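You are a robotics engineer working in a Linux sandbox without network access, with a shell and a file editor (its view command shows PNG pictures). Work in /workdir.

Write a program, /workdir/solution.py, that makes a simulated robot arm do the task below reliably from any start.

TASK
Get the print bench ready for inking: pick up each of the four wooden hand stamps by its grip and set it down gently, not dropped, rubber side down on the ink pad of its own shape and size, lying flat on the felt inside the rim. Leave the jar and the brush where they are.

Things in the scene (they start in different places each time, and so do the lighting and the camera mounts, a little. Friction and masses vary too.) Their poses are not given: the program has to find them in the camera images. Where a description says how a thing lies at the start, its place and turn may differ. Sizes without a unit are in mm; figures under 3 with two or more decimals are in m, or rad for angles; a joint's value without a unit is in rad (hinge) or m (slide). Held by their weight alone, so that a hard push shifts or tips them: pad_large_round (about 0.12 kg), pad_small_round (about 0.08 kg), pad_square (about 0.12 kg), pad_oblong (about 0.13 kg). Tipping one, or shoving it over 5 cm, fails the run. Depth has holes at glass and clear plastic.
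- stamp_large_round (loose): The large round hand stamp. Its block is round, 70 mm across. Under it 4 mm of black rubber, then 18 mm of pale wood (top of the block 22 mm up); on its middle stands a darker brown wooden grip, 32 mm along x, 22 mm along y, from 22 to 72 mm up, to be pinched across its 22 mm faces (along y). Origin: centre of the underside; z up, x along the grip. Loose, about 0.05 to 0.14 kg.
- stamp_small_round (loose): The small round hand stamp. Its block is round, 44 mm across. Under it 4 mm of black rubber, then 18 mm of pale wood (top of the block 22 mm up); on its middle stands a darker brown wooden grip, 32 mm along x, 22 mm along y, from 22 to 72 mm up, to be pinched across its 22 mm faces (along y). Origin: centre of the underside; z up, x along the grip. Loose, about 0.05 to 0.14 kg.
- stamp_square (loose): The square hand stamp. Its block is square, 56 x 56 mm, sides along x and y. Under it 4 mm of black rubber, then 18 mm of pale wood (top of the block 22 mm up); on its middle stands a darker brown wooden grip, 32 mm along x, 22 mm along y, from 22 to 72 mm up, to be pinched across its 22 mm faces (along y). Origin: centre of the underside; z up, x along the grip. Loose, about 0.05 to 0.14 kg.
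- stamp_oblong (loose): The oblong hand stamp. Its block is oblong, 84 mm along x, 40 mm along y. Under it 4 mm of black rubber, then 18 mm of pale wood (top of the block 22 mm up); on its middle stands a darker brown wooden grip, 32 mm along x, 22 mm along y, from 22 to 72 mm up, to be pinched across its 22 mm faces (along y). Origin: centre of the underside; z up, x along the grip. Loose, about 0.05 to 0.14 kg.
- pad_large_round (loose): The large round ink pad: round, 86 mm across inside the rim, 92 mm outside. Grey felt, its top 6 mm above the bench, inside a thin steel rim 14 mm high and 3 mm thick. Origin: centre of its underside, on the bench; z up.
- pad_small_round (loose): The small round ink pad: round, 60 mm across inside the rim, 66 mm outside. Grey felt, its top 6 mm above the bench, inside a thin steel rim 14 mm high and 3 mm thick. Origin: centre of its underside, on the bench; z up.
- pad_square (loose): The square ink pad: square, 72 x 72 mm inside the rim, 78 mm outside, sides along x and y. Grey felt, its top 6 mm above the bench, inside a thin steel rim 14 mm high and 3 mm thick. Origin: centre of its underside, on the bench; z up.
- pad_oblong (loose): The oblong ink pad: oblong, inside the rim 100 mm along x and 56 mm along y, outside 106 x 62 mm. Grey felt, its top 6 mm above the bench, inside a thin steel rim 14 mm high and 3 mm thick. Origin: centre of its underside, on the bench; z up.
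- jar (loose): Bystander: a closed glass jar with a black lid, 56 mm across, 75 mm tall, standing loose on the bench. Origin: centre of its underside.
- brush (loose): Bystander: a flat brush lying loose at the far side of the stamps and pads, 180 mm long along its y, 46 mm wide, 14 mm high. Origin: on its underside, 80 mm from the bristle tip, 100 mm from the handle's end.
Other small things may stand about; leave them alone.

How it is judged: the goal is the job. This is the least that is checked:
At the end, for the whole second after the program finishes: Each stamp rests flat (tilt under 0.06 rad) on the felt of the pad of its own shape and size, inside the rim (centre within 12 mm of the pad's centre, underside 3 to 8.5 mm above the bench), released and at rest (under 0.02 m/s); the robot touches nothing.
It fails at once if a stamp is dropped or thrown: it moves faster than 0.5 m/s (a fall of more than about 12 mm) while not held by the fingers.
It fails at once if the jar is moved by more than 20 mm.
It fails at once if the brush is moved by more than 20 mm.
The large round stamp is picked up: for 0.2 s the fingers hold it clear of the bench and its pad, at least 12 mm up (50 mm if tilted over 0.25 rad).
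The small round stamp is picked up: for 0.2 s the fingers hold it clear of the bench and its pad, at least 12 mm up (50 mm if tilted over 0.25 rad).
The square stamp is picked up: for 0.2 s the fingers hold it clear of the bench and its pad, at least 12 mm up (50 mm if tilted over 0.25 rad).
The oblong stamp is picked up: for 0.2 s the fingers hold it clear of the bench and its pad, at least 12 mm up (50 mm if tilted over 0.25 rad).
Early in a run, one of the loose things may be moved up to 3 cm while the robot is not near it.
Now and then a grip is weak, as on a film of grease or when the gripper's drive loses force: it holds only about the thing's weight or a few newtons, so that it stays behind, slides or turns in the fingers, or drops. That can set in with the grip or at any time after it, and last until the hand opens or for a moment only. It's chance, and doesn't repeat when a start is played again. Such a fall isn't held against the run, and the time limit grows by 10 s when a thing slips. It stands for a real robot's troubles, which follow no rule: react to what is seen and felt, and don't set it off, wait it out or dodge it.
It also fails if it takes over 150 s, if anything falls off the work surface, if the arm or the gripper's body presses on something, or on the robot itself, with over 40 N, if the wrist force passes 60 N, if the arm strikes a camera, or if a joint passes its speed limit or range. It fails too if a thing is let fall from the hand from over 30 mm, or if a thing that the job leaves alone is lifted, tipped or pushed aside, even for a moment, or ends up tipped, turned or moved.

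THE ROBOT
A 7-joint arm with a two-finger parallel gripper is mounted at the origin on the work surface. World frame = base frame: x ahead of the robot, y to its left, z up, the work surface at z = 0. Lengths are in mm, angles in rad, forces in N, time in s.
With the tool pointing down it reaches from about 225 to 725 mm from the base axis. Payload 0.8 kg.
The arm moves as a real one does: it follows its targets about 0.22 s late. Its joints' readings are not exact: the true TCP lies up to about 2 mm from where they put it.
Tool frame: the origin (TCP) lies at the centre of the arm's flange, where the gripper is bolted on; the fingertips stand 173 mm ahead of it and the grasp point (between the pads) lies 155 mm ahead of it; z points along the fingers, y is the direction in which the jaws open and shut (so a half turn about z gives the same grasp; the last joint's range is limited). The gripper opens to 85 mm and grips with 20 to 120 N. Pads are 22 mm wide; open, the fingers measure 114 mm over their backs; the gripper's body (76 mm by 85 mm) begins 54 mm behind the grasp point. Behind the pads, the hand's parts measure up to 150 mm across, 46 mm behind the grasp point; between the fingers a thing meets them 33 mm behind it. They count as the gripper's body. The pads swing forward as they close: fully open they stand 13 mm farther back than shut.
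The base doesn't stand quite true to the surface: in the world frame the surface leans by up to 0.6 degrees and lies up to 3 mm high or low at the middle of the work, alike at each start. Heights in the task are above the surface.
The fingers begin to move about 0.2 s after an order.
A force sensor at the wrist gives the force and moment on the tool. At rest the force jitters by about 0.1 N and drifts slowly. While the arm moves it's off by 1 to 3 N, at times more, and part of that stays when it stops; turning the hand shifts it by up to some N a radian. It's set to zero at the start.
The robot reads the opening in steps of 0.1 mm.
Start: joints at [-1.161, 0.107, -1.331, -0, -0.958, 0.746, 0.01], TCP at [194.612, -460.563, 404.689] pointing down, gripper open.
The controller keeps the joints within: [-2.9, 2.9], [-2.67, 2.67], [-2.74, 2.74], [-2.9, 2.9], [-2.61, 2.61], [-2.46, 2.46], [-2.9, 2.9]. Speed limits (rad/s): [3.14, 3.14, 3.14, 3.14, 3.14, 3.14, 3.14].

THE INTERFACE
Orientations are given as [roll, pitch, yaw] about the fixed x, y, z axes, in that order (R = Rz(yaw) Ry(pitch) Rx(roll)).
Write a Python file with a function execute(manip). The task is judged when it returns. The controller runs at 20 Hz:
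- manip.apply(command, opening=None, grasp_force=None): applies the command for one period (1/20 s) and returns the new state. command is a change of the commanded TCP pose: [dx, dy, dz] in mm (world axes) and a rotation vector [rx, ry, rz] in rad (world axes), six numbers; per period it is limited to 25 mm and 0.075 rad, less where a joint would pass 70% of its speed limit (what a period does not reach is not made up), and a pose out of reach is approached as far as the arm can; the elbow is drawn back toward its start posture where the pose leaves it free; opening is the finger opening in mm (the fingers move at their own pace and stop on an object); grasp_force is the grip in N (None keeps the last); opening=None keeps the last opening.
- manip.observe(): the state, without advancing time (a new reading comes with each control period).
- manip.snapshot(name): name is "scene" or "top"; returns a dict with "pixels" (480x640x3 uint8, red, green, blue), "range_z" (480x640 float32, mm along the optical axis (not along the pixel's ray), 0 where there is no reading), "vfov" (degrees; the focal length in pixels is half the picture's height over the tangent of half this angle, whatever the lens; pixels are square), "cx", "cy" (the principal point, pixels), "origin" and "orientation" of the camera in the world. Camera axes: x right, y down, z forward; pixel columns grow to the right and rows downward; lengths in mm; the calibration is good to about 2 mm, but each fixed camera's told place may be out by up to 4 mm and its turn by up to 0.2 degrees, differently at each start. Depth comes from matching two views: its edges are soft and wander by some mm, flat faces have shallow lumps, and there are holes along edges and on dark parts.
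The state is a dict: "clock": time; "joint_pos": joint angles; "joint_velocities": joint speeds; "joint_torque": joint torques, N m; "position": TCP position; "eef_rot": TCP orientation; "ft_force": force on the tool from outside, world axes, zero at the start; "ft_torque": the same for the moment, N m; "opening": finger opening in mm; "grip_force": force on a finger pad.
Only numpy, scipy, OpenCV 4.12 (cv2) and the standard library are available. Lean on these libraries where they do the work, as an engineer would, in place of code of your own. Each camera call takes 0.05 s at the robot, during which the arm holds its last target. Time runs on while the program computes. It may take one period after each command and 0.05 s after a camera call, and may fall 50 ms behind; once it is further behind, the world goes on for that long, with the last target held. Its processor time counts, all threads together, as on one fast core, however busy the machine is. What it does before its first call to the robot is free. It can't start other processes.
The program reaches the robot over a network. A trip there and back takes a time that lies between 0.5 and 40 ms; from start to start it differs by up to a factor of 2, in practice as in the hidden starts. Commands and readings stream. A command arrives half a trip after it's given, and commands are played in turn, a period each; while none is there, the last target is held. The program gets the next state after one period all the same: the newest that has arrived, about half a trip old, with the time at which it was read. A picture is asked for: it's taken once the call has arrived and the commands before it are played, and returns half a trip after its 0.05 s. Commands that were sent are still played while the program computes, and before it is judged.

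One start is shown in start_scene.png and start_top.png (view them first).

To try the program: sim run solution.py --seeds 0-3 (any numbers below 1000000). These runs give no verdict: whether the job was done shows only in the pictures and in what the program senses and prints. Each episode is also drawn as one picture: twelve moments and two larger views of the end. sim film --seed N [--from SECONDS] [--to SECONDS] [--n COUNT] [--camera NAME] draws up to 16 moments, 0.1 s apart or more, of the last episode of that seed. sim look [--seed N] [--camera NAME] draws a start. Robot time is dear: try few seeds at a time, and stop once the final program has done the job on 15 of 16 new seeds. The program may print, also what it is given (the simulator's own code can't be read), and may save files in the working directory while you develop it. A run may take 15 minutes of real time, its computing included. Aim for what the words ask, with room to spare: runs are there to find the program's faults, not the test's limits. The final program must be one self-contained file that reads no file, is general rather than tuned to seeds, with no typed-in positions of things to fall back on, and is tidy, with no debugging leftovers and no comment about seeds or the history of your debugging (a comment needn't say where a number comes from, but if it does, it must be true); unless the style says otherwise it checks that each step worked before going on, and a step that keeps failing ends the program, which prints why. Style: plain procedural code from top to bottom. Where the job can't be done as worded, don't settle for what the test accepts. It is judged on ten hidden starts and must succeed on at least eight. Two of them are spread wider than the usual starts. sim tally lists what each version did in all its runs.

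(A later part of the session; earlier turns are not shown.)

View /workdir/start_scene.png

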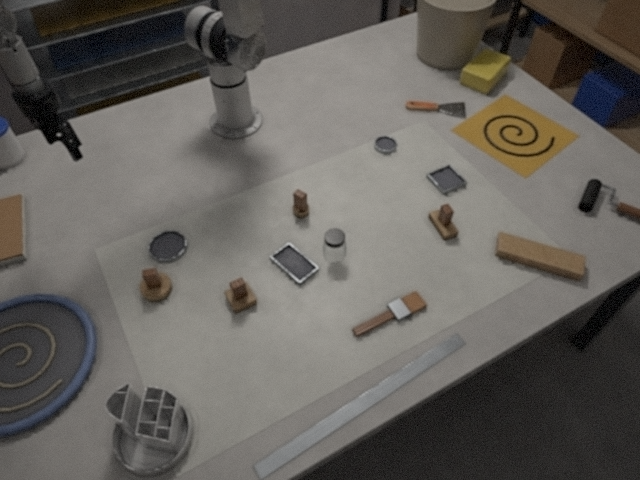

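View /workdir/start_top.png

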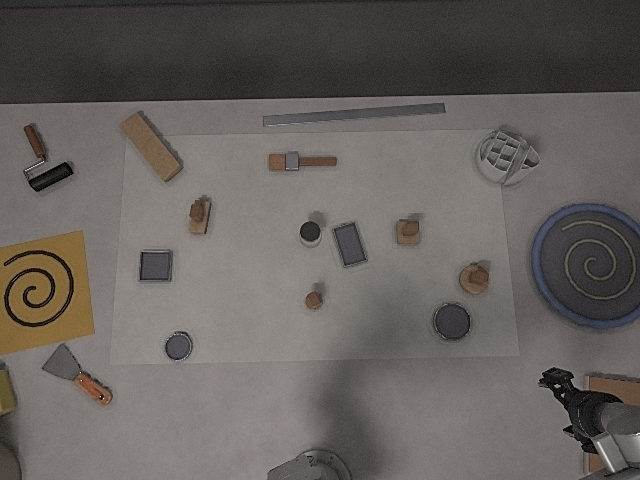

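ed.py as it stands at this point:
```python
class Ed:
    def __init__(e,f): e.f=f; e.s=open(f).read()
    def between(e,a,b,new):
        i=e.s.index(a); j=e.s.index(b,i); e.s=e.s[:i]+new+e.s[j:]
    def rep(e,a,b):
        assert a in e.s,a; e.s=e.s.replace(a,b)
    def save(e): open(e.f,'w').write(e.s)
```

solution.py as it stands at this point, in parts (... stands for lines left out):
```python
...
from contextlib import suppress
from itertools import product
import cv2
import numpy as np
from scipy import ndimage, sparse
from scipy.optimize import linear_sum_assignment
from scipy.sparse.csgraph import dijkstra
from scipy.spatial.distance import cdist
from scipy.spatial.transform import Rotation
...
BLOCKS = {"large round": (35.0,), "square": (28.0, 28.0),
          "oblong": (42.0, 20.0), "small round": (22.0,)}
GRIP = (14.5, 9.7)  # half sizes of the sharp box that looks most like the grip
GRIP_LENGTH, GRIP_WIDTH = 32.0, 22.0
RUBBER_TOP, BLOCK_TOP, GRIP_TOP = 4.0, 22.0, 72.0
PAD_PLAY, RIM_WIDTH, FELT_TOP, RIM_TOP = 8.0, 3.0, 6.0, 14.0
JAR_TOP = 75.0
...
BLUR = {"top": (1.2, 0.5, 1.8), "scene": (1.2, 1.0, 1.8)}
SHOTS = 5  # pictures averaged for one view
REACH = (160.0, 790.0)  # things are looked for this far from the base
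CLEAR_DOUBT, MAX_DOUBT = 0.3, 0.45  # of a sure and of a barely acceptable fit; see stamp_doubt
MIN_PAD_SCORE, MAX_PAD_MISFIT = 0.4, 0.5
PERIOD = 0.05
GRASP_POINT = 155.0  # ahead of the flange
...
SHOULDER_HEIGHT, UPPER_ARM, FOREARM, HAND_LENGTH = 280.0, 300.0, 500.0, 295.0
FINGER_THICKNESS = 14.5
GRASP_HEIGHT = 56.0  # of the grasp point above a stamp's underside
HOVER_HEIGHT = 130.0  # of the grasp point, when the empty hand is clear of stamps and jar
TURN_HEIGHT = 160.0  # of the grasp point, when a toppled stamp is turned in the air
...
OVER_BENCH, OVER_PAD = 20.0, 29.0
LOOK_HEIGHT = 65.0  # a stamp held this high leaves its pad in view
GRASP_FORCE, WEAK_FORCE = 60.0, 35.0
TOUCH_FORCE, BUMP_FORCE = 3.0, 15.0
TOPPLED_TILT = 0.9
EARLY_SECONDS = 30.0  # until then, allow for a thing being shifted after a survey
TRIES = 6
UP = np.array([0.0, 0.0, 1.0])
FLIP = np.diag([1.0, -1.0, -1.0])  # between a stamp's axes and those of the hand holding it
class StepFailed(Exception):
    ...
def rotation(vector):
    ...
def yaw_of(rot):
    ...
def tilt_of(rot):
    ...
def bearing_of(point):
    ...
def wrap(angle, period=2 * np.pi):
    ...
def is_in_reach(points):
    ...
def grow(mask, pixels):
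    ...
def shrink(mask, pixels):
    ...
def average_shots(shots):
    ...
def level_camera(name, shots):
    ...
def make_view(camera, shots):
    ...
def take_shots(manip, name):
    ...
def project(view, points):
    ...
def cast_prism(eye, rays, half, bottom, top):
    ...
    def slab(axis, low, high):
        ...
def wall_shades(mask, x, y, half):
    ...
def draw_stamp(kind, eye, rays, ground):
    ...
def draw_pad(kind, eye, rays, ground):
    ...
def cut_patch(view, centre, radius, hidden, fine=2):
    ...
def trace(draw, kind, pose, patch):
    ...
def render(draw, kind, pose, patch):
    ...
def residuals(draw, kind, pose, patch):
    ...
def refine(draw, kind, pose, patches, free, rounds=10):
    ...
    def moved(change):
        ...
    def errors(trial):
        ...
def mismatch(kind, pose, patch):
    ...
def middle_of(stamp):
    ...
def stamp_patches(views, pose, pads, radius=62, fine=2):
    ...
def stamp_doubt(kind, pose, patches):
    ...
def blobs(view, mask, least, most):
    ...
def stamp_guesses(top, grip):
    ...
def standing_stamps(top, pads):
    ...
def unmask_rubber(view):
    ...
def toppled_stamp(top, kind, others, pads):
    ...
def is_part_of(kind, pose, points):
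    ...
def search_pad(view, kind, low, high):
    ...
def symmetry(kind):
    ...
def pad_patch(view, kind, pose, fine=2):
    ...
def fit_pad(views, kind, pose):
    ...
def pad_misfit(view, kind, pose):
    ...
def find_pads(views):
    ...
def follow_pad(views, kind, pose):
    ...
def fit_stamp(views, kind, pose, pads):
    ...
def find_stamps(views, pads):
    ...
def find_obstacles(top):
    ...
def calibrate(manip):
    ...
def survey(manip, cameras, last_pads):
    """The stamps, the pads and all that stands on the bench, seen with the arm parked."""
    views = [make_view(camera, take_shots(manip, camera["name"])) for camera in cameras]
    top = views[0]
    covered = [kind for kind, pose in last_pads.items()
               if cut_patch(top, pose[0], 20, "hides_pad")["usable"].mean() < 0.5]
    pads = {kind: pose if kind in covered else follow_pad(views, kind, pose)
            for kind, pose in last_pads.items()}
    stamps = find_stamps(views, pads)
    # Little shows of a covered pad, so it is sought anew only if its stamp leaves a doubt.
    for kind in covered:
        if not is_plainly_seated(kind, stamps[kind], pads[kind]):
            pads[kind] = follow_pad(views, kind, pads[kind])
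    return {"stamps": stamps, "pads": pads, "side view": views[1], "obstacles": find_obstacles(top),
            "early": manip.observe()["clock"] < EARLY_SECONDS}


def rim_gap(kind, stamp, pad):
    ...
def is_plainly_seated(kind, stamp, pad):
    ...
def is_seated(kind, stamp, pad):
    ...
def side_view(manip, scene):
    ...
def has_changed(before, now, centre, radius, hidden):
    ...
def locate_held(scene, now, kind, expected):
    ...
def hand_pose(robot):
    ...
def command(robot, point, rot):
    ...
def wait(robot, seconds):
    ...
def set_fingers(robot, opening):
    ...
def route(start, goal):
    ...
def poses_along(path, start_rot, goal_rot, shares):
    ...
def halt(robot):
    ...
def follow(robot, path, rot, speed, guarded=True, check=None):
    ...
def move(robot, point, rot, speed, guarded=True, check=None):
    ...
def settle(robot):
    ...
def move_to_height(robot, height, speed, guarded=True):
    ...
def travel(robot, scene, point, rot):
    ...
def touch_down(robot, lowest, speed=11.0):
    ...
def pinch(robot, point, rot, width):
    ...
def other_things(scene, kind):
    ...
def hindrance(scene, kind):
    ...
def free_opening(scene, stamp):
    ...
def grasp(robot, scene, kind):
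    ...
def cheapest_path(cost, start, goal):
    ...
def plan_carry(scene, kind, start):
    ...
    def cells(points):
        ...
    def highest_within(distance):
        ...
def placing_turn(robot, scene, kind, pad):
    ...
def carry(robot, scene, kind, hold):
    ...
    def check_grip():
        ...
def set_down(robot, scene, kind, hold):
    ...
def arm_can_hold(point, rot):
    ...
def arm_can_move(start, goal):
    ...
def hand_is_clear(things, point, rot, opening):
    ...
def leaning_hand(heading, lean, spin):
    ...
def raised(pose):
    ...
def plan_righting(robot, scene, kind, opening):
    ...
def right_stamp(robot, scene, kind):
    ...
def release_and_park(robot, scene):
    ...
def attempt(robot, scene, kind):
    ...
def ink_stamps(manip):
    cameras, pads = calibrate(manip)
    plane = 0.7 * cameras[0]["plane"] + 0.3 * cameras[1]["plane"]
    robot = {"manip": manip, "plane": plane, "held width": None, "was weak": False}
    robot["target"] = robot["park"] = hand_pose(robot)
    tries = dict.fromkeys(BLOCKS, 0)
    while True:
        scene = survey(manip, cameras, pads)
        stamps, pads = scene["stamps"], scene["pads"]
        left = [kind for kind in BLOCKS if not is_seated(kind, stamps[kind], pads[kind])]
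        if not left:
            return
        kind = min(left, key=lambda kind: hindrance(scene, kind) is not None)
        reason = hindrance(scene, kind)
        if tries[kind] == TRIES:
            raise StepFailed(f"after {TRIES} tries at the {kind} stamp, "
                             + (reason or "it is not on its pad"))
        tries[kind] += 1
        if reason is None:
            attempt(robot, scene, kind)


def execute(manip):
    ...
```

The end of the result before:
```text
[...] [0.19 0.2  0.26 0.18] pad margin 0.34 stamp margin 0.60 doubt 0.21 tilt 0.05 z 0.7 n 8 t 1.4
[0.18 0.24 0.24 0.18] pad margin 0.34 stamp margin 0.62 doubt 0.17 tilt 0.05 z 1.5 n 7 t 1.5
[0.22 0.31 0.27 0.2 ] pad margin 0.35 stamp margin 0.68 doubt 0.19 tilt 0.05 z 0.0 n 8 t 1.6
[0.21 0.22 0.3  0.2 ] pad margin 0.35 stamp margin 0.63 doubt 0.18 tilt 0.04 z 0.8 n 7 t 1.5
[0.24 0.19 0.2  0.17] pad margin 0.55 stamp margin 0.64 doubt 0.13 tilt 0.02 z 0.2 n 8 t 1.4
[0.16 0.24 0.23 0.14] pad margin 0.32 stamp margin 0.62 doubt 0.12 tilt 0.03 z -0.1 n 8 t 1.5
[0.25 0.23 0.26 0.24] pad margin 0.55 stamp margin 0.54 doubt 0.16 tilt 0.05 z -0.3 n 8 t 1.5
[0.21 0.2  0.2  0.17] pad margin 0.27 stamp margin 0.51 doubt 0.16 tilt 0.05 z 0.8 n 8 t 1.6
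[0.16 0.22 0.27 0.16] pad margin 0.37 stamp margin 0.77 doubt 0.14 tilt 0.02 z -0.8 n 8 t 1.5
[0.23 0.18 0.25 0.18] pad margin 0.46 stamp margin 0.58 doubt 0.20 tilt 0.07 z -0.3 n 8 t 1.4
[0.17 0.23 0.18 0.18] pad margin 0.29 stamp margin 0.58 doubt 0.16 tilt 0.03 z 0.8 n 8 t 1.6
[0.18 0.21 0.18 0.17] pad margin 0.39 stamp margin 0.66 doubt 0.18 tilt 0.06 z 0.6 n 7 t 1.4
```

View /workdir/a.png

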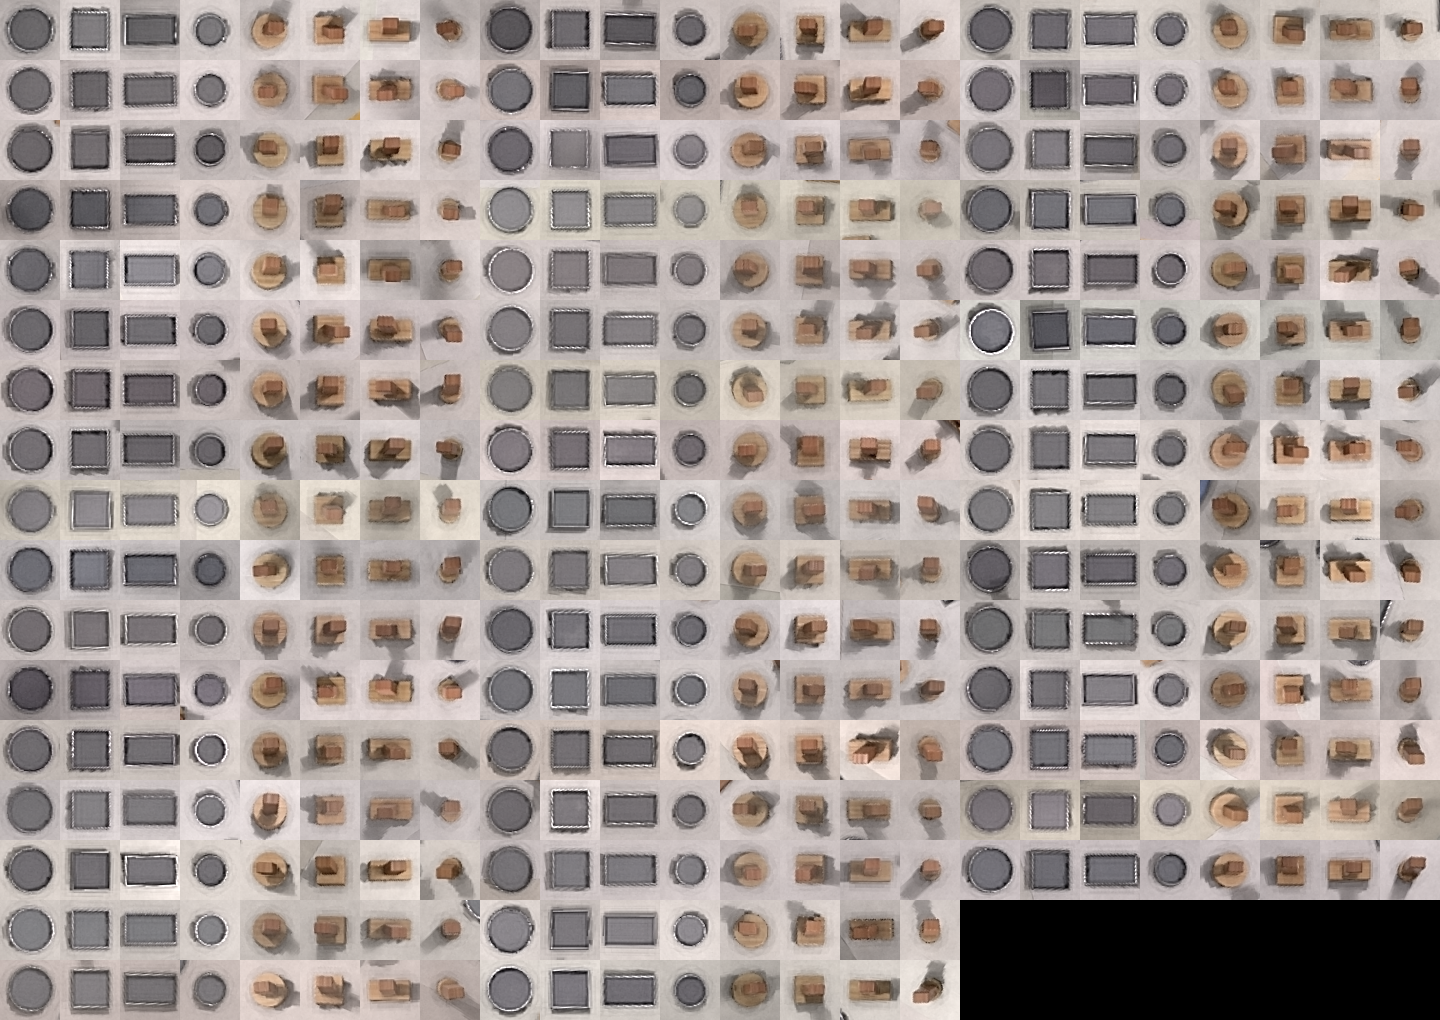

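```bash
cd /workdir; python3 - <<'E'
from ed import Ed
e=Ed('solution.py')
e.rep('''    views = [make_view(camera, take_shots(manip, camera["name"])) for camera in cameras]
    top = views[0]
''','''    # The side view comes first, so that whatever moves later shows as a change from it.
    shots = {name: take_shots(manip, name) for name in ("scene", "top")}
    views = [make_view(camera, shots[camera["name"]]) for camera in cameras]
    top = views[0]
''')
e.rep('''    cameras, pads = calibrate(manip)
''','''    try:
        cameras, pads = calibrate(manip)
    except StepFailed as reason:
        print(f"Looking again: {reason}.")
        cameras, pads = calibrate(manip)
''')
e.save()
E
awk 'length>100' solution.py; sim run solution.py --seeds 107 | grep -v drawn; sim run solution.py --seeds 300-315 | grep -v 'drawn\|printed'; sim tally | tail -2
python3 -c "
import cv2,numpy as np,glob,os
T=[]
for s in [*range(300,316),107,107]:
    a=cv2.imread(max(glob.glob(f'pics/film_*_{s}.png'),key=os.path.getmtime))[675:][130:380,90:510]; a=cv2.resize(cv2.convertScaleAbs(a,alpha=1.5),None,fx=1.5,fy=1.5,interpolation=cv2.INTER_CUBIC); cv2.putText(a,str(s),(5,25),0,.8,(0,0,255),2); T.append(a)
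for n,o in(('a',0),('b',9)): cv2.imwrite(n+'.png',np.vstack([np.hstack(T[o+i:o+i+3]) for i in(0,3,6)]))
"
```

View /workdir/a.png

View /workdir/b.png

```text
seed 107: ran (111.43 s, 6.46 s of it while the program computed)
  peaks (forces smoothed over 0.04 s; joint_speed as a share of its limit): {'wrist_N': 13.99, 'joint_speed': 0.29}
  printed:
    The small round stamp: the grip went weak.
    The small round stamp: the grip went weak.
    All four stamps are seen on their pads.
1 run
seed 300: ran (116.72 s, 14.91 s of it while the program computed)
  peaks (forces smoothed over 0.04 s; joint_speed as a share of its limit): {'wrist_N': 7.03, 'joint_speed': 0.55}
    The large round stamp: something there has moved since the survey.
    The large round stamp: the grip went weak.
    The large round stamp: the grip went weak.
    All four stamps are seen on their pads.
seed 301: ran (95.47 s, 6.62 s of it while the program computed)
  peaks (forces smoothed over 0.04 s; joint_speed as a share of its limit): {'wrist_N': 9.64, 'joint_speed': 0.44}
    The large round stamp: something there has moved since the survey.
    The large round stamp: the grip went weak.
    All four stamps are seen on their pads.
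seed 302: ran (83.33 s, 4.78 s of it while the program computed)
  peaks (forces smoothed over 0.04 s; joint_speed as a share of its limit): {'wrist_N': 7.76, 'joint_speed': 0.66}
    All four stamps are seen on their pads.
seed 303: ran (106.13 s, 7.28 s of it while the program computed)
  peaks (forces smoothed over 0.04 s; joint_speed as a share of its limit): {'wrist_N': 11.69, 'joint_speed': 0.29}
    The oblong stamp: the grip went weak.
    The small round stamp: the grip went weak.
    All four stamps are seen on their pads.
seed 304: ran (104.42 s, 7.62 s of it while the program computed)
  peaks (forces smoothed over 0.04 s; joint_speed as a share of its limit): {'wrist_N': 11.13, 'joint_speed': 0.55}
    The large round stamp: the grip went weak.
    The oblong stamp: the grip went weak.
    All four stamps are seen on their pads.
seed 305: ran (105.6 s, 7.42 s of it while the program computed)
  peaks (forces smoothed over 0.04 s; joint_speed as a share of its limit): {'wrist_N': 11.69, 'joint_speed': 0.34}
    The square stamp: the grip went weak.
    The square stamp: the grip went weak.
    All four stamps are seen on their pads.
seed 306: ran (77.61 s, 5.04 s of it while the program computed)
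  peaks (forces smoothed over 0.04 s; joint_speed as a share of its limit): {'wrist_N': 6.77, 'joint_speed': 0.31}
    All four stamps are seen on their pads.
seed 307: ran (83.96 s, 6.36 s of it while the program computed)
  peaks (forces smoothed over 0.04 s; joint_speed as a share of its limit): {'wrist_N': 9.18, 'joint_speed': 0.36}
    All four stamps are seen on their pads.
seed 308: ran (80.32 s, 5.67 s of it while the program computed)
  peaks (forces smoothed over 0.04 s; joint_speed as a share of its limit): {'wrist_N': 6.49, 'joint_speed': 0.45}
    The large round stamp: something there has moved since the survey.
    All four stamps are seen on their pads.
seed 309: ran (77.44 s, 5.0 s of it while the program computed)
  peaks (forces smoothed over 0.04 s; joint_speed as a share of its limit): {'wrist_N': 8.55, 'joint_speed': 0.28}
    All four stamps are seen on their pads.
seed 310: ran (99.9 s, 5.99 s of it while the program computed)
  peaks (forces smoothed over 0.04 s; joint_speed as a share of its limit): {'wrist_N': 6.68, 'joint_speed': 0.26}
    The oblong stamp: the grip went weak.
    All four stamps are seen on their pads.
seed 311: ran (81.03 s, 4.58 s of it while the program computed)
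  peaks (forces smoothed over 0.04 s; joint_speed as a share of its limit): {'wrist_N': 7.03, 'joint_speed': 0.31}
    All four stamps are seen on their pads.
seed 312: ran (69.91 s, 5.18 s of it while the program computed)
  peaks (forces smoothed over 0.04 s; joint_speed as a share of its limit): {'wrist_N': 7.52, 'joint_speed': 0.34}
    All four stamps are seen on their pads.
seed 313: ran (102.39 s, 6.2 s of it while the program computed)
  peaks (forces smoothed over 0.04 s; joint_speed as a share of its limit): {'wrist_N': 7.42, 'joint_speed': 0.37}
    The large round stamp: the grip went weak.
    The oblong stamp: the grip went weak.
    All four stamps are seen on their pads.
seed 314: ran (82.28 s, 5.14 s of it while the program computed)
  peaks (forces smoothed over 0.04 s; joint_speed as a share of its limit): {'wrist_N': 7.72, 'joint_speed': 0.34}
    All four stamps are seen on their pads.
seed 315: ran (85.83 s, 5.42 s of it while the program computed)
  peaks (forces smoothed over 0.04 s; joint_speed as a share of its limit): {'wrist_N': 10.1, 'joint_speed': 0.36}
    The oblong stamp: the grip went weak.
    All four stamps are seen on their pads.
16 run
version 18, cap.py: 41 runs, on seeds 107,200-239; peak wrist force 0 N, highest fall 0 mm, largest shift of a thing to be left alone 0 mm
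version 19, solution.py as it stands: 17 runs, on seeds 107,300-315; peak wrist force 14 N, highest fall 0 mm, largest shift of a thing to be left alone 0 mm
```

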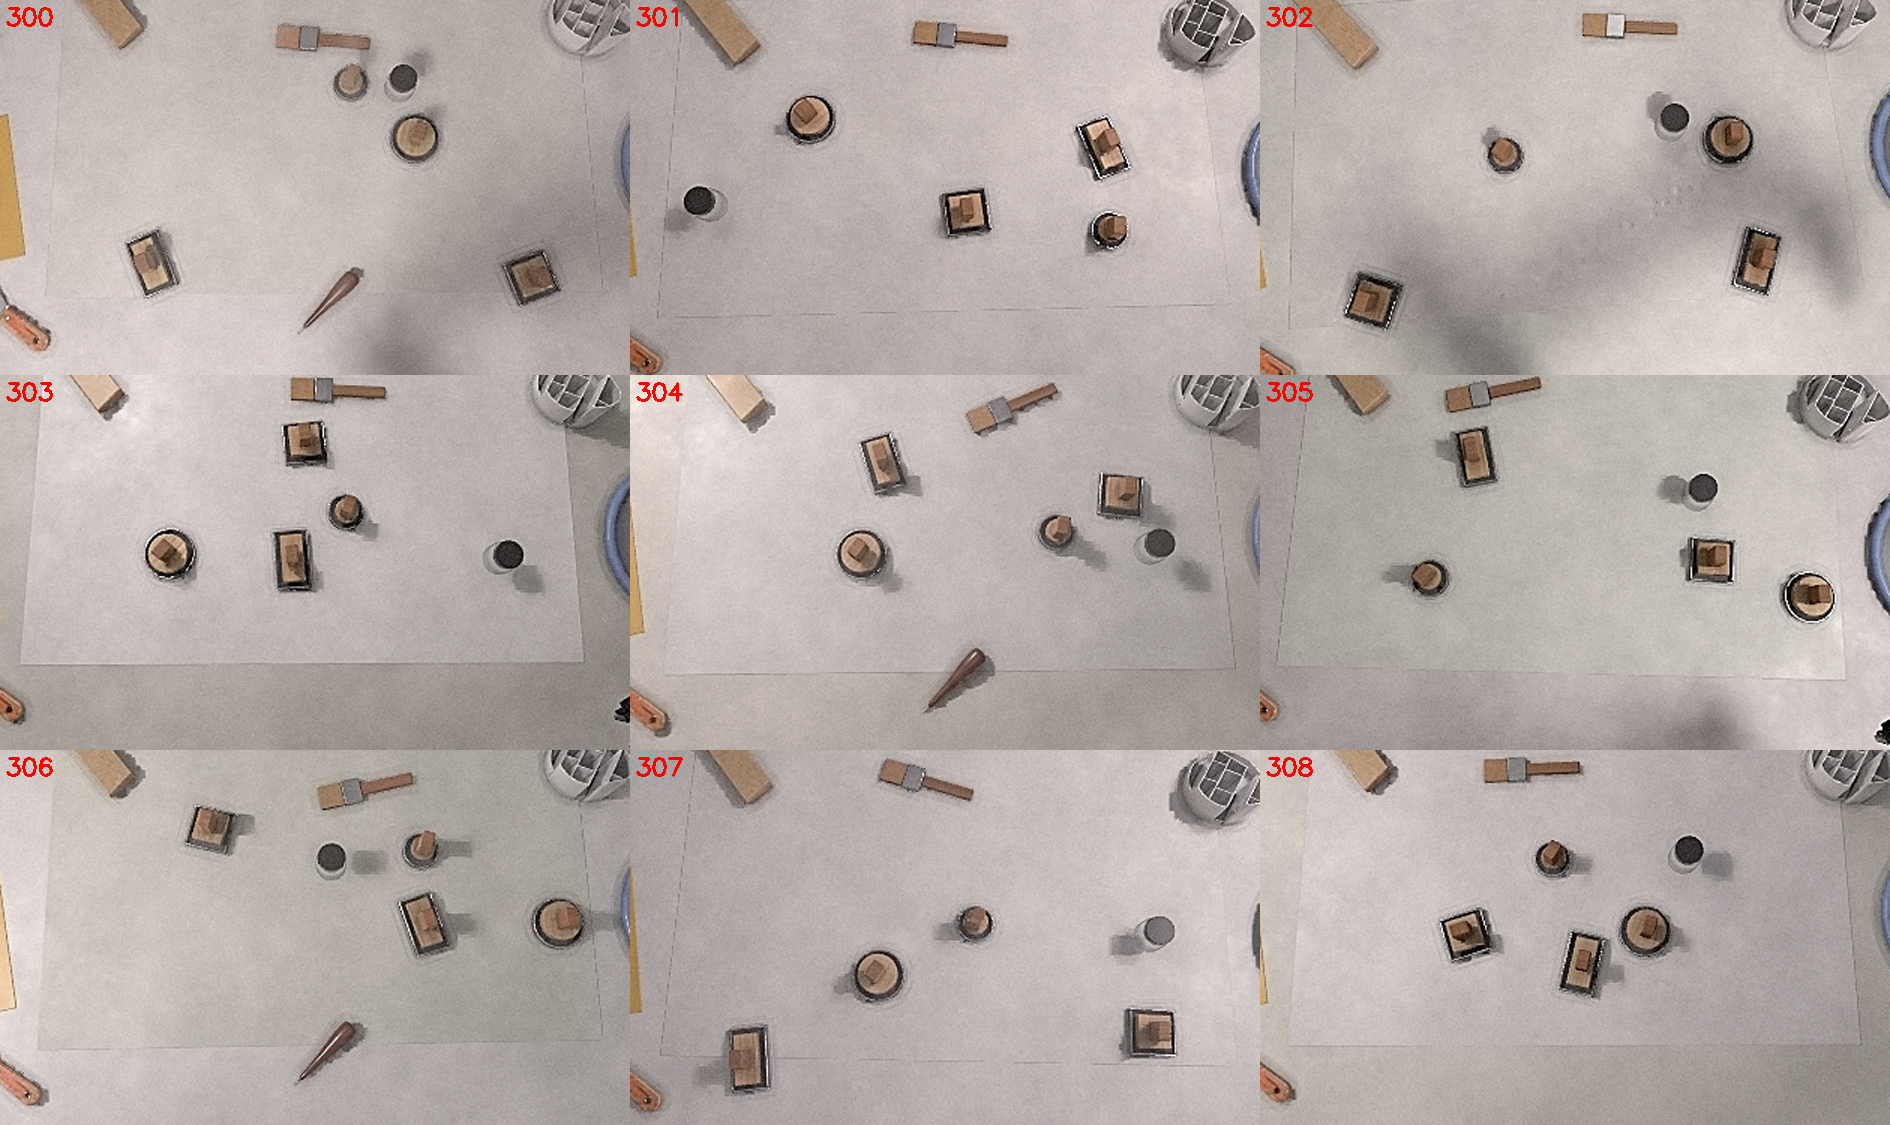

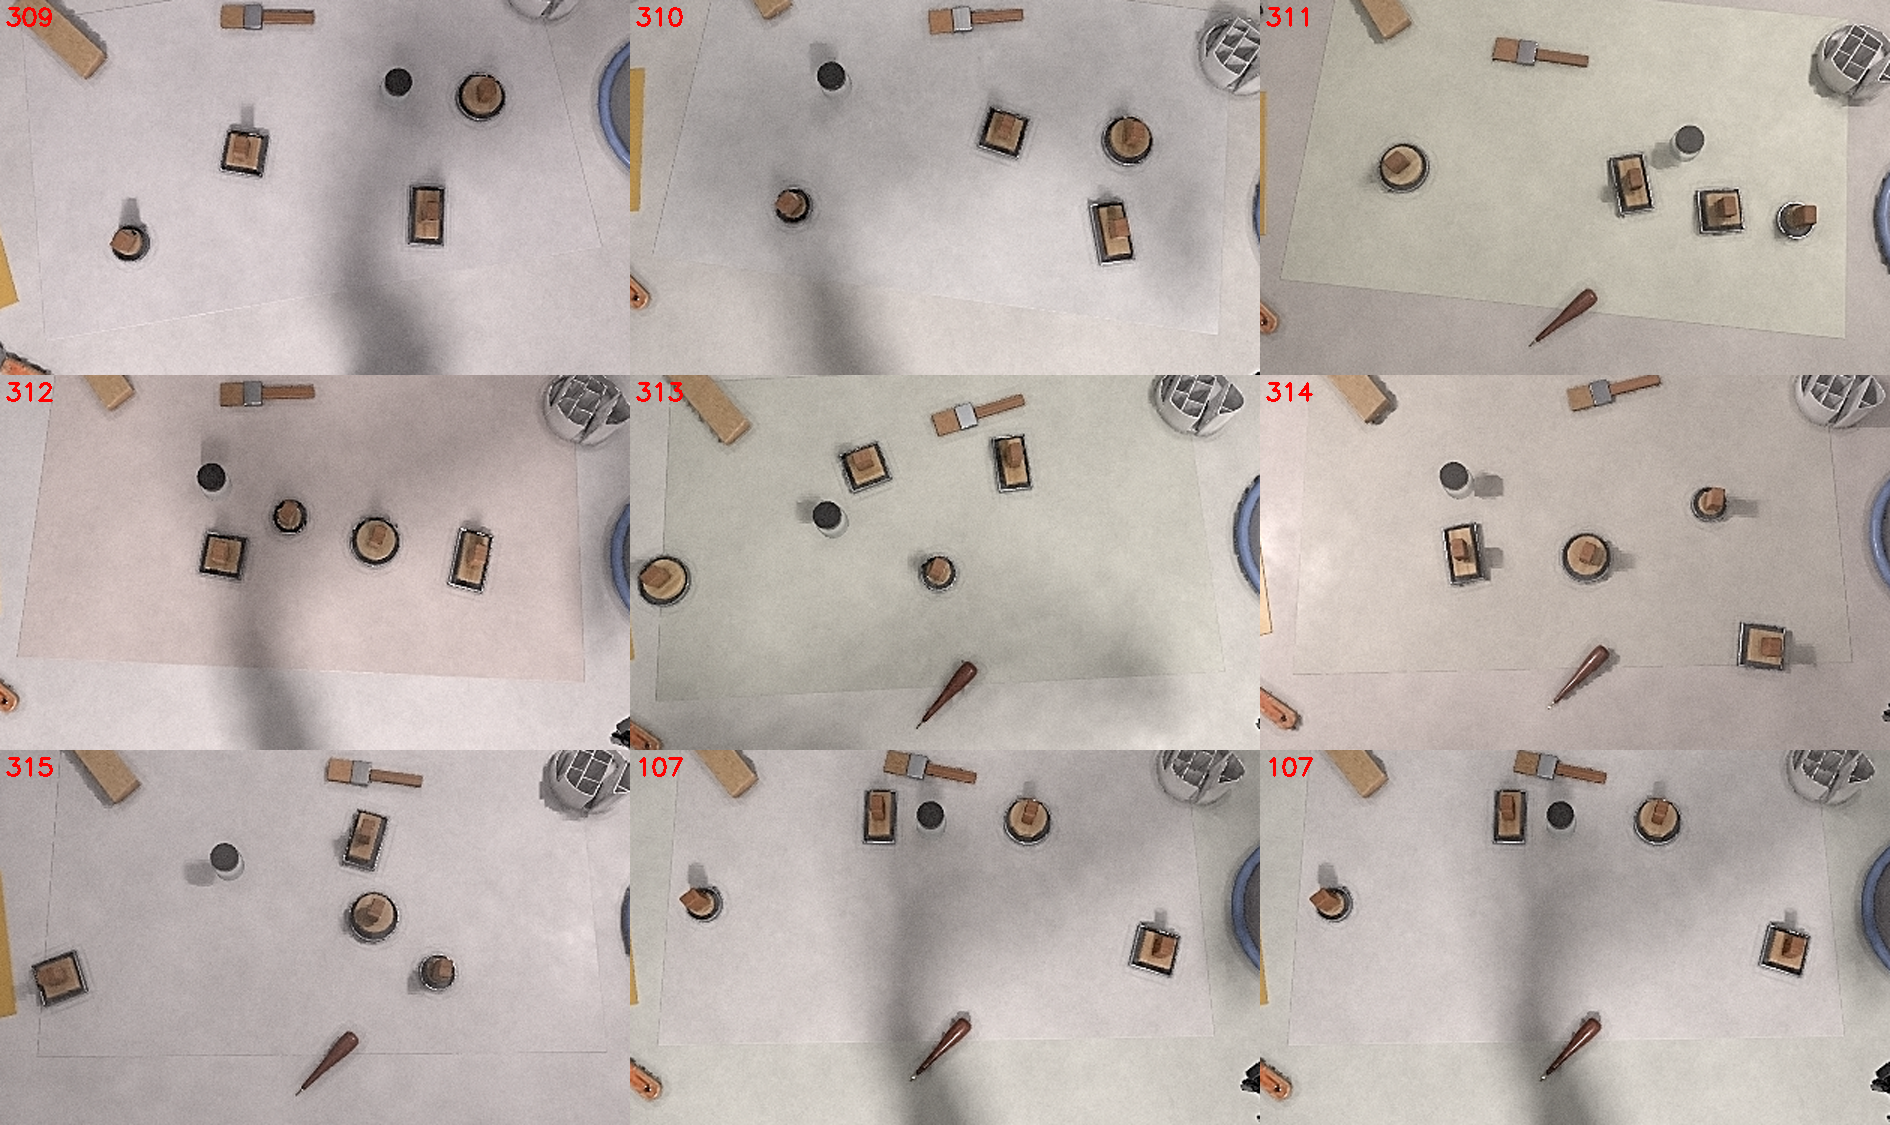

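```bash
cd /workdir; rm -rf data caps __pycache__ t[0-9]*.py v.py v2.py v17.py dev*.py cap.py per.py mot.py wrap.py inj.py tilt.py salv.py rp.py ed.py a.png b.png top.png scene.png; ls; grep -n -i 'seed\|open(\|pickle\|debug' solution.py; sim tally | tail -1
```

```text
pics
solution.py
start_scene.png
start_top.png
version 19, solution.py as it stands: 17 runs, on seeds 107,300-315; peak wrist force 14 N, highest fall 0 mm, largest shift of a thing to be left alone 0 mm
```

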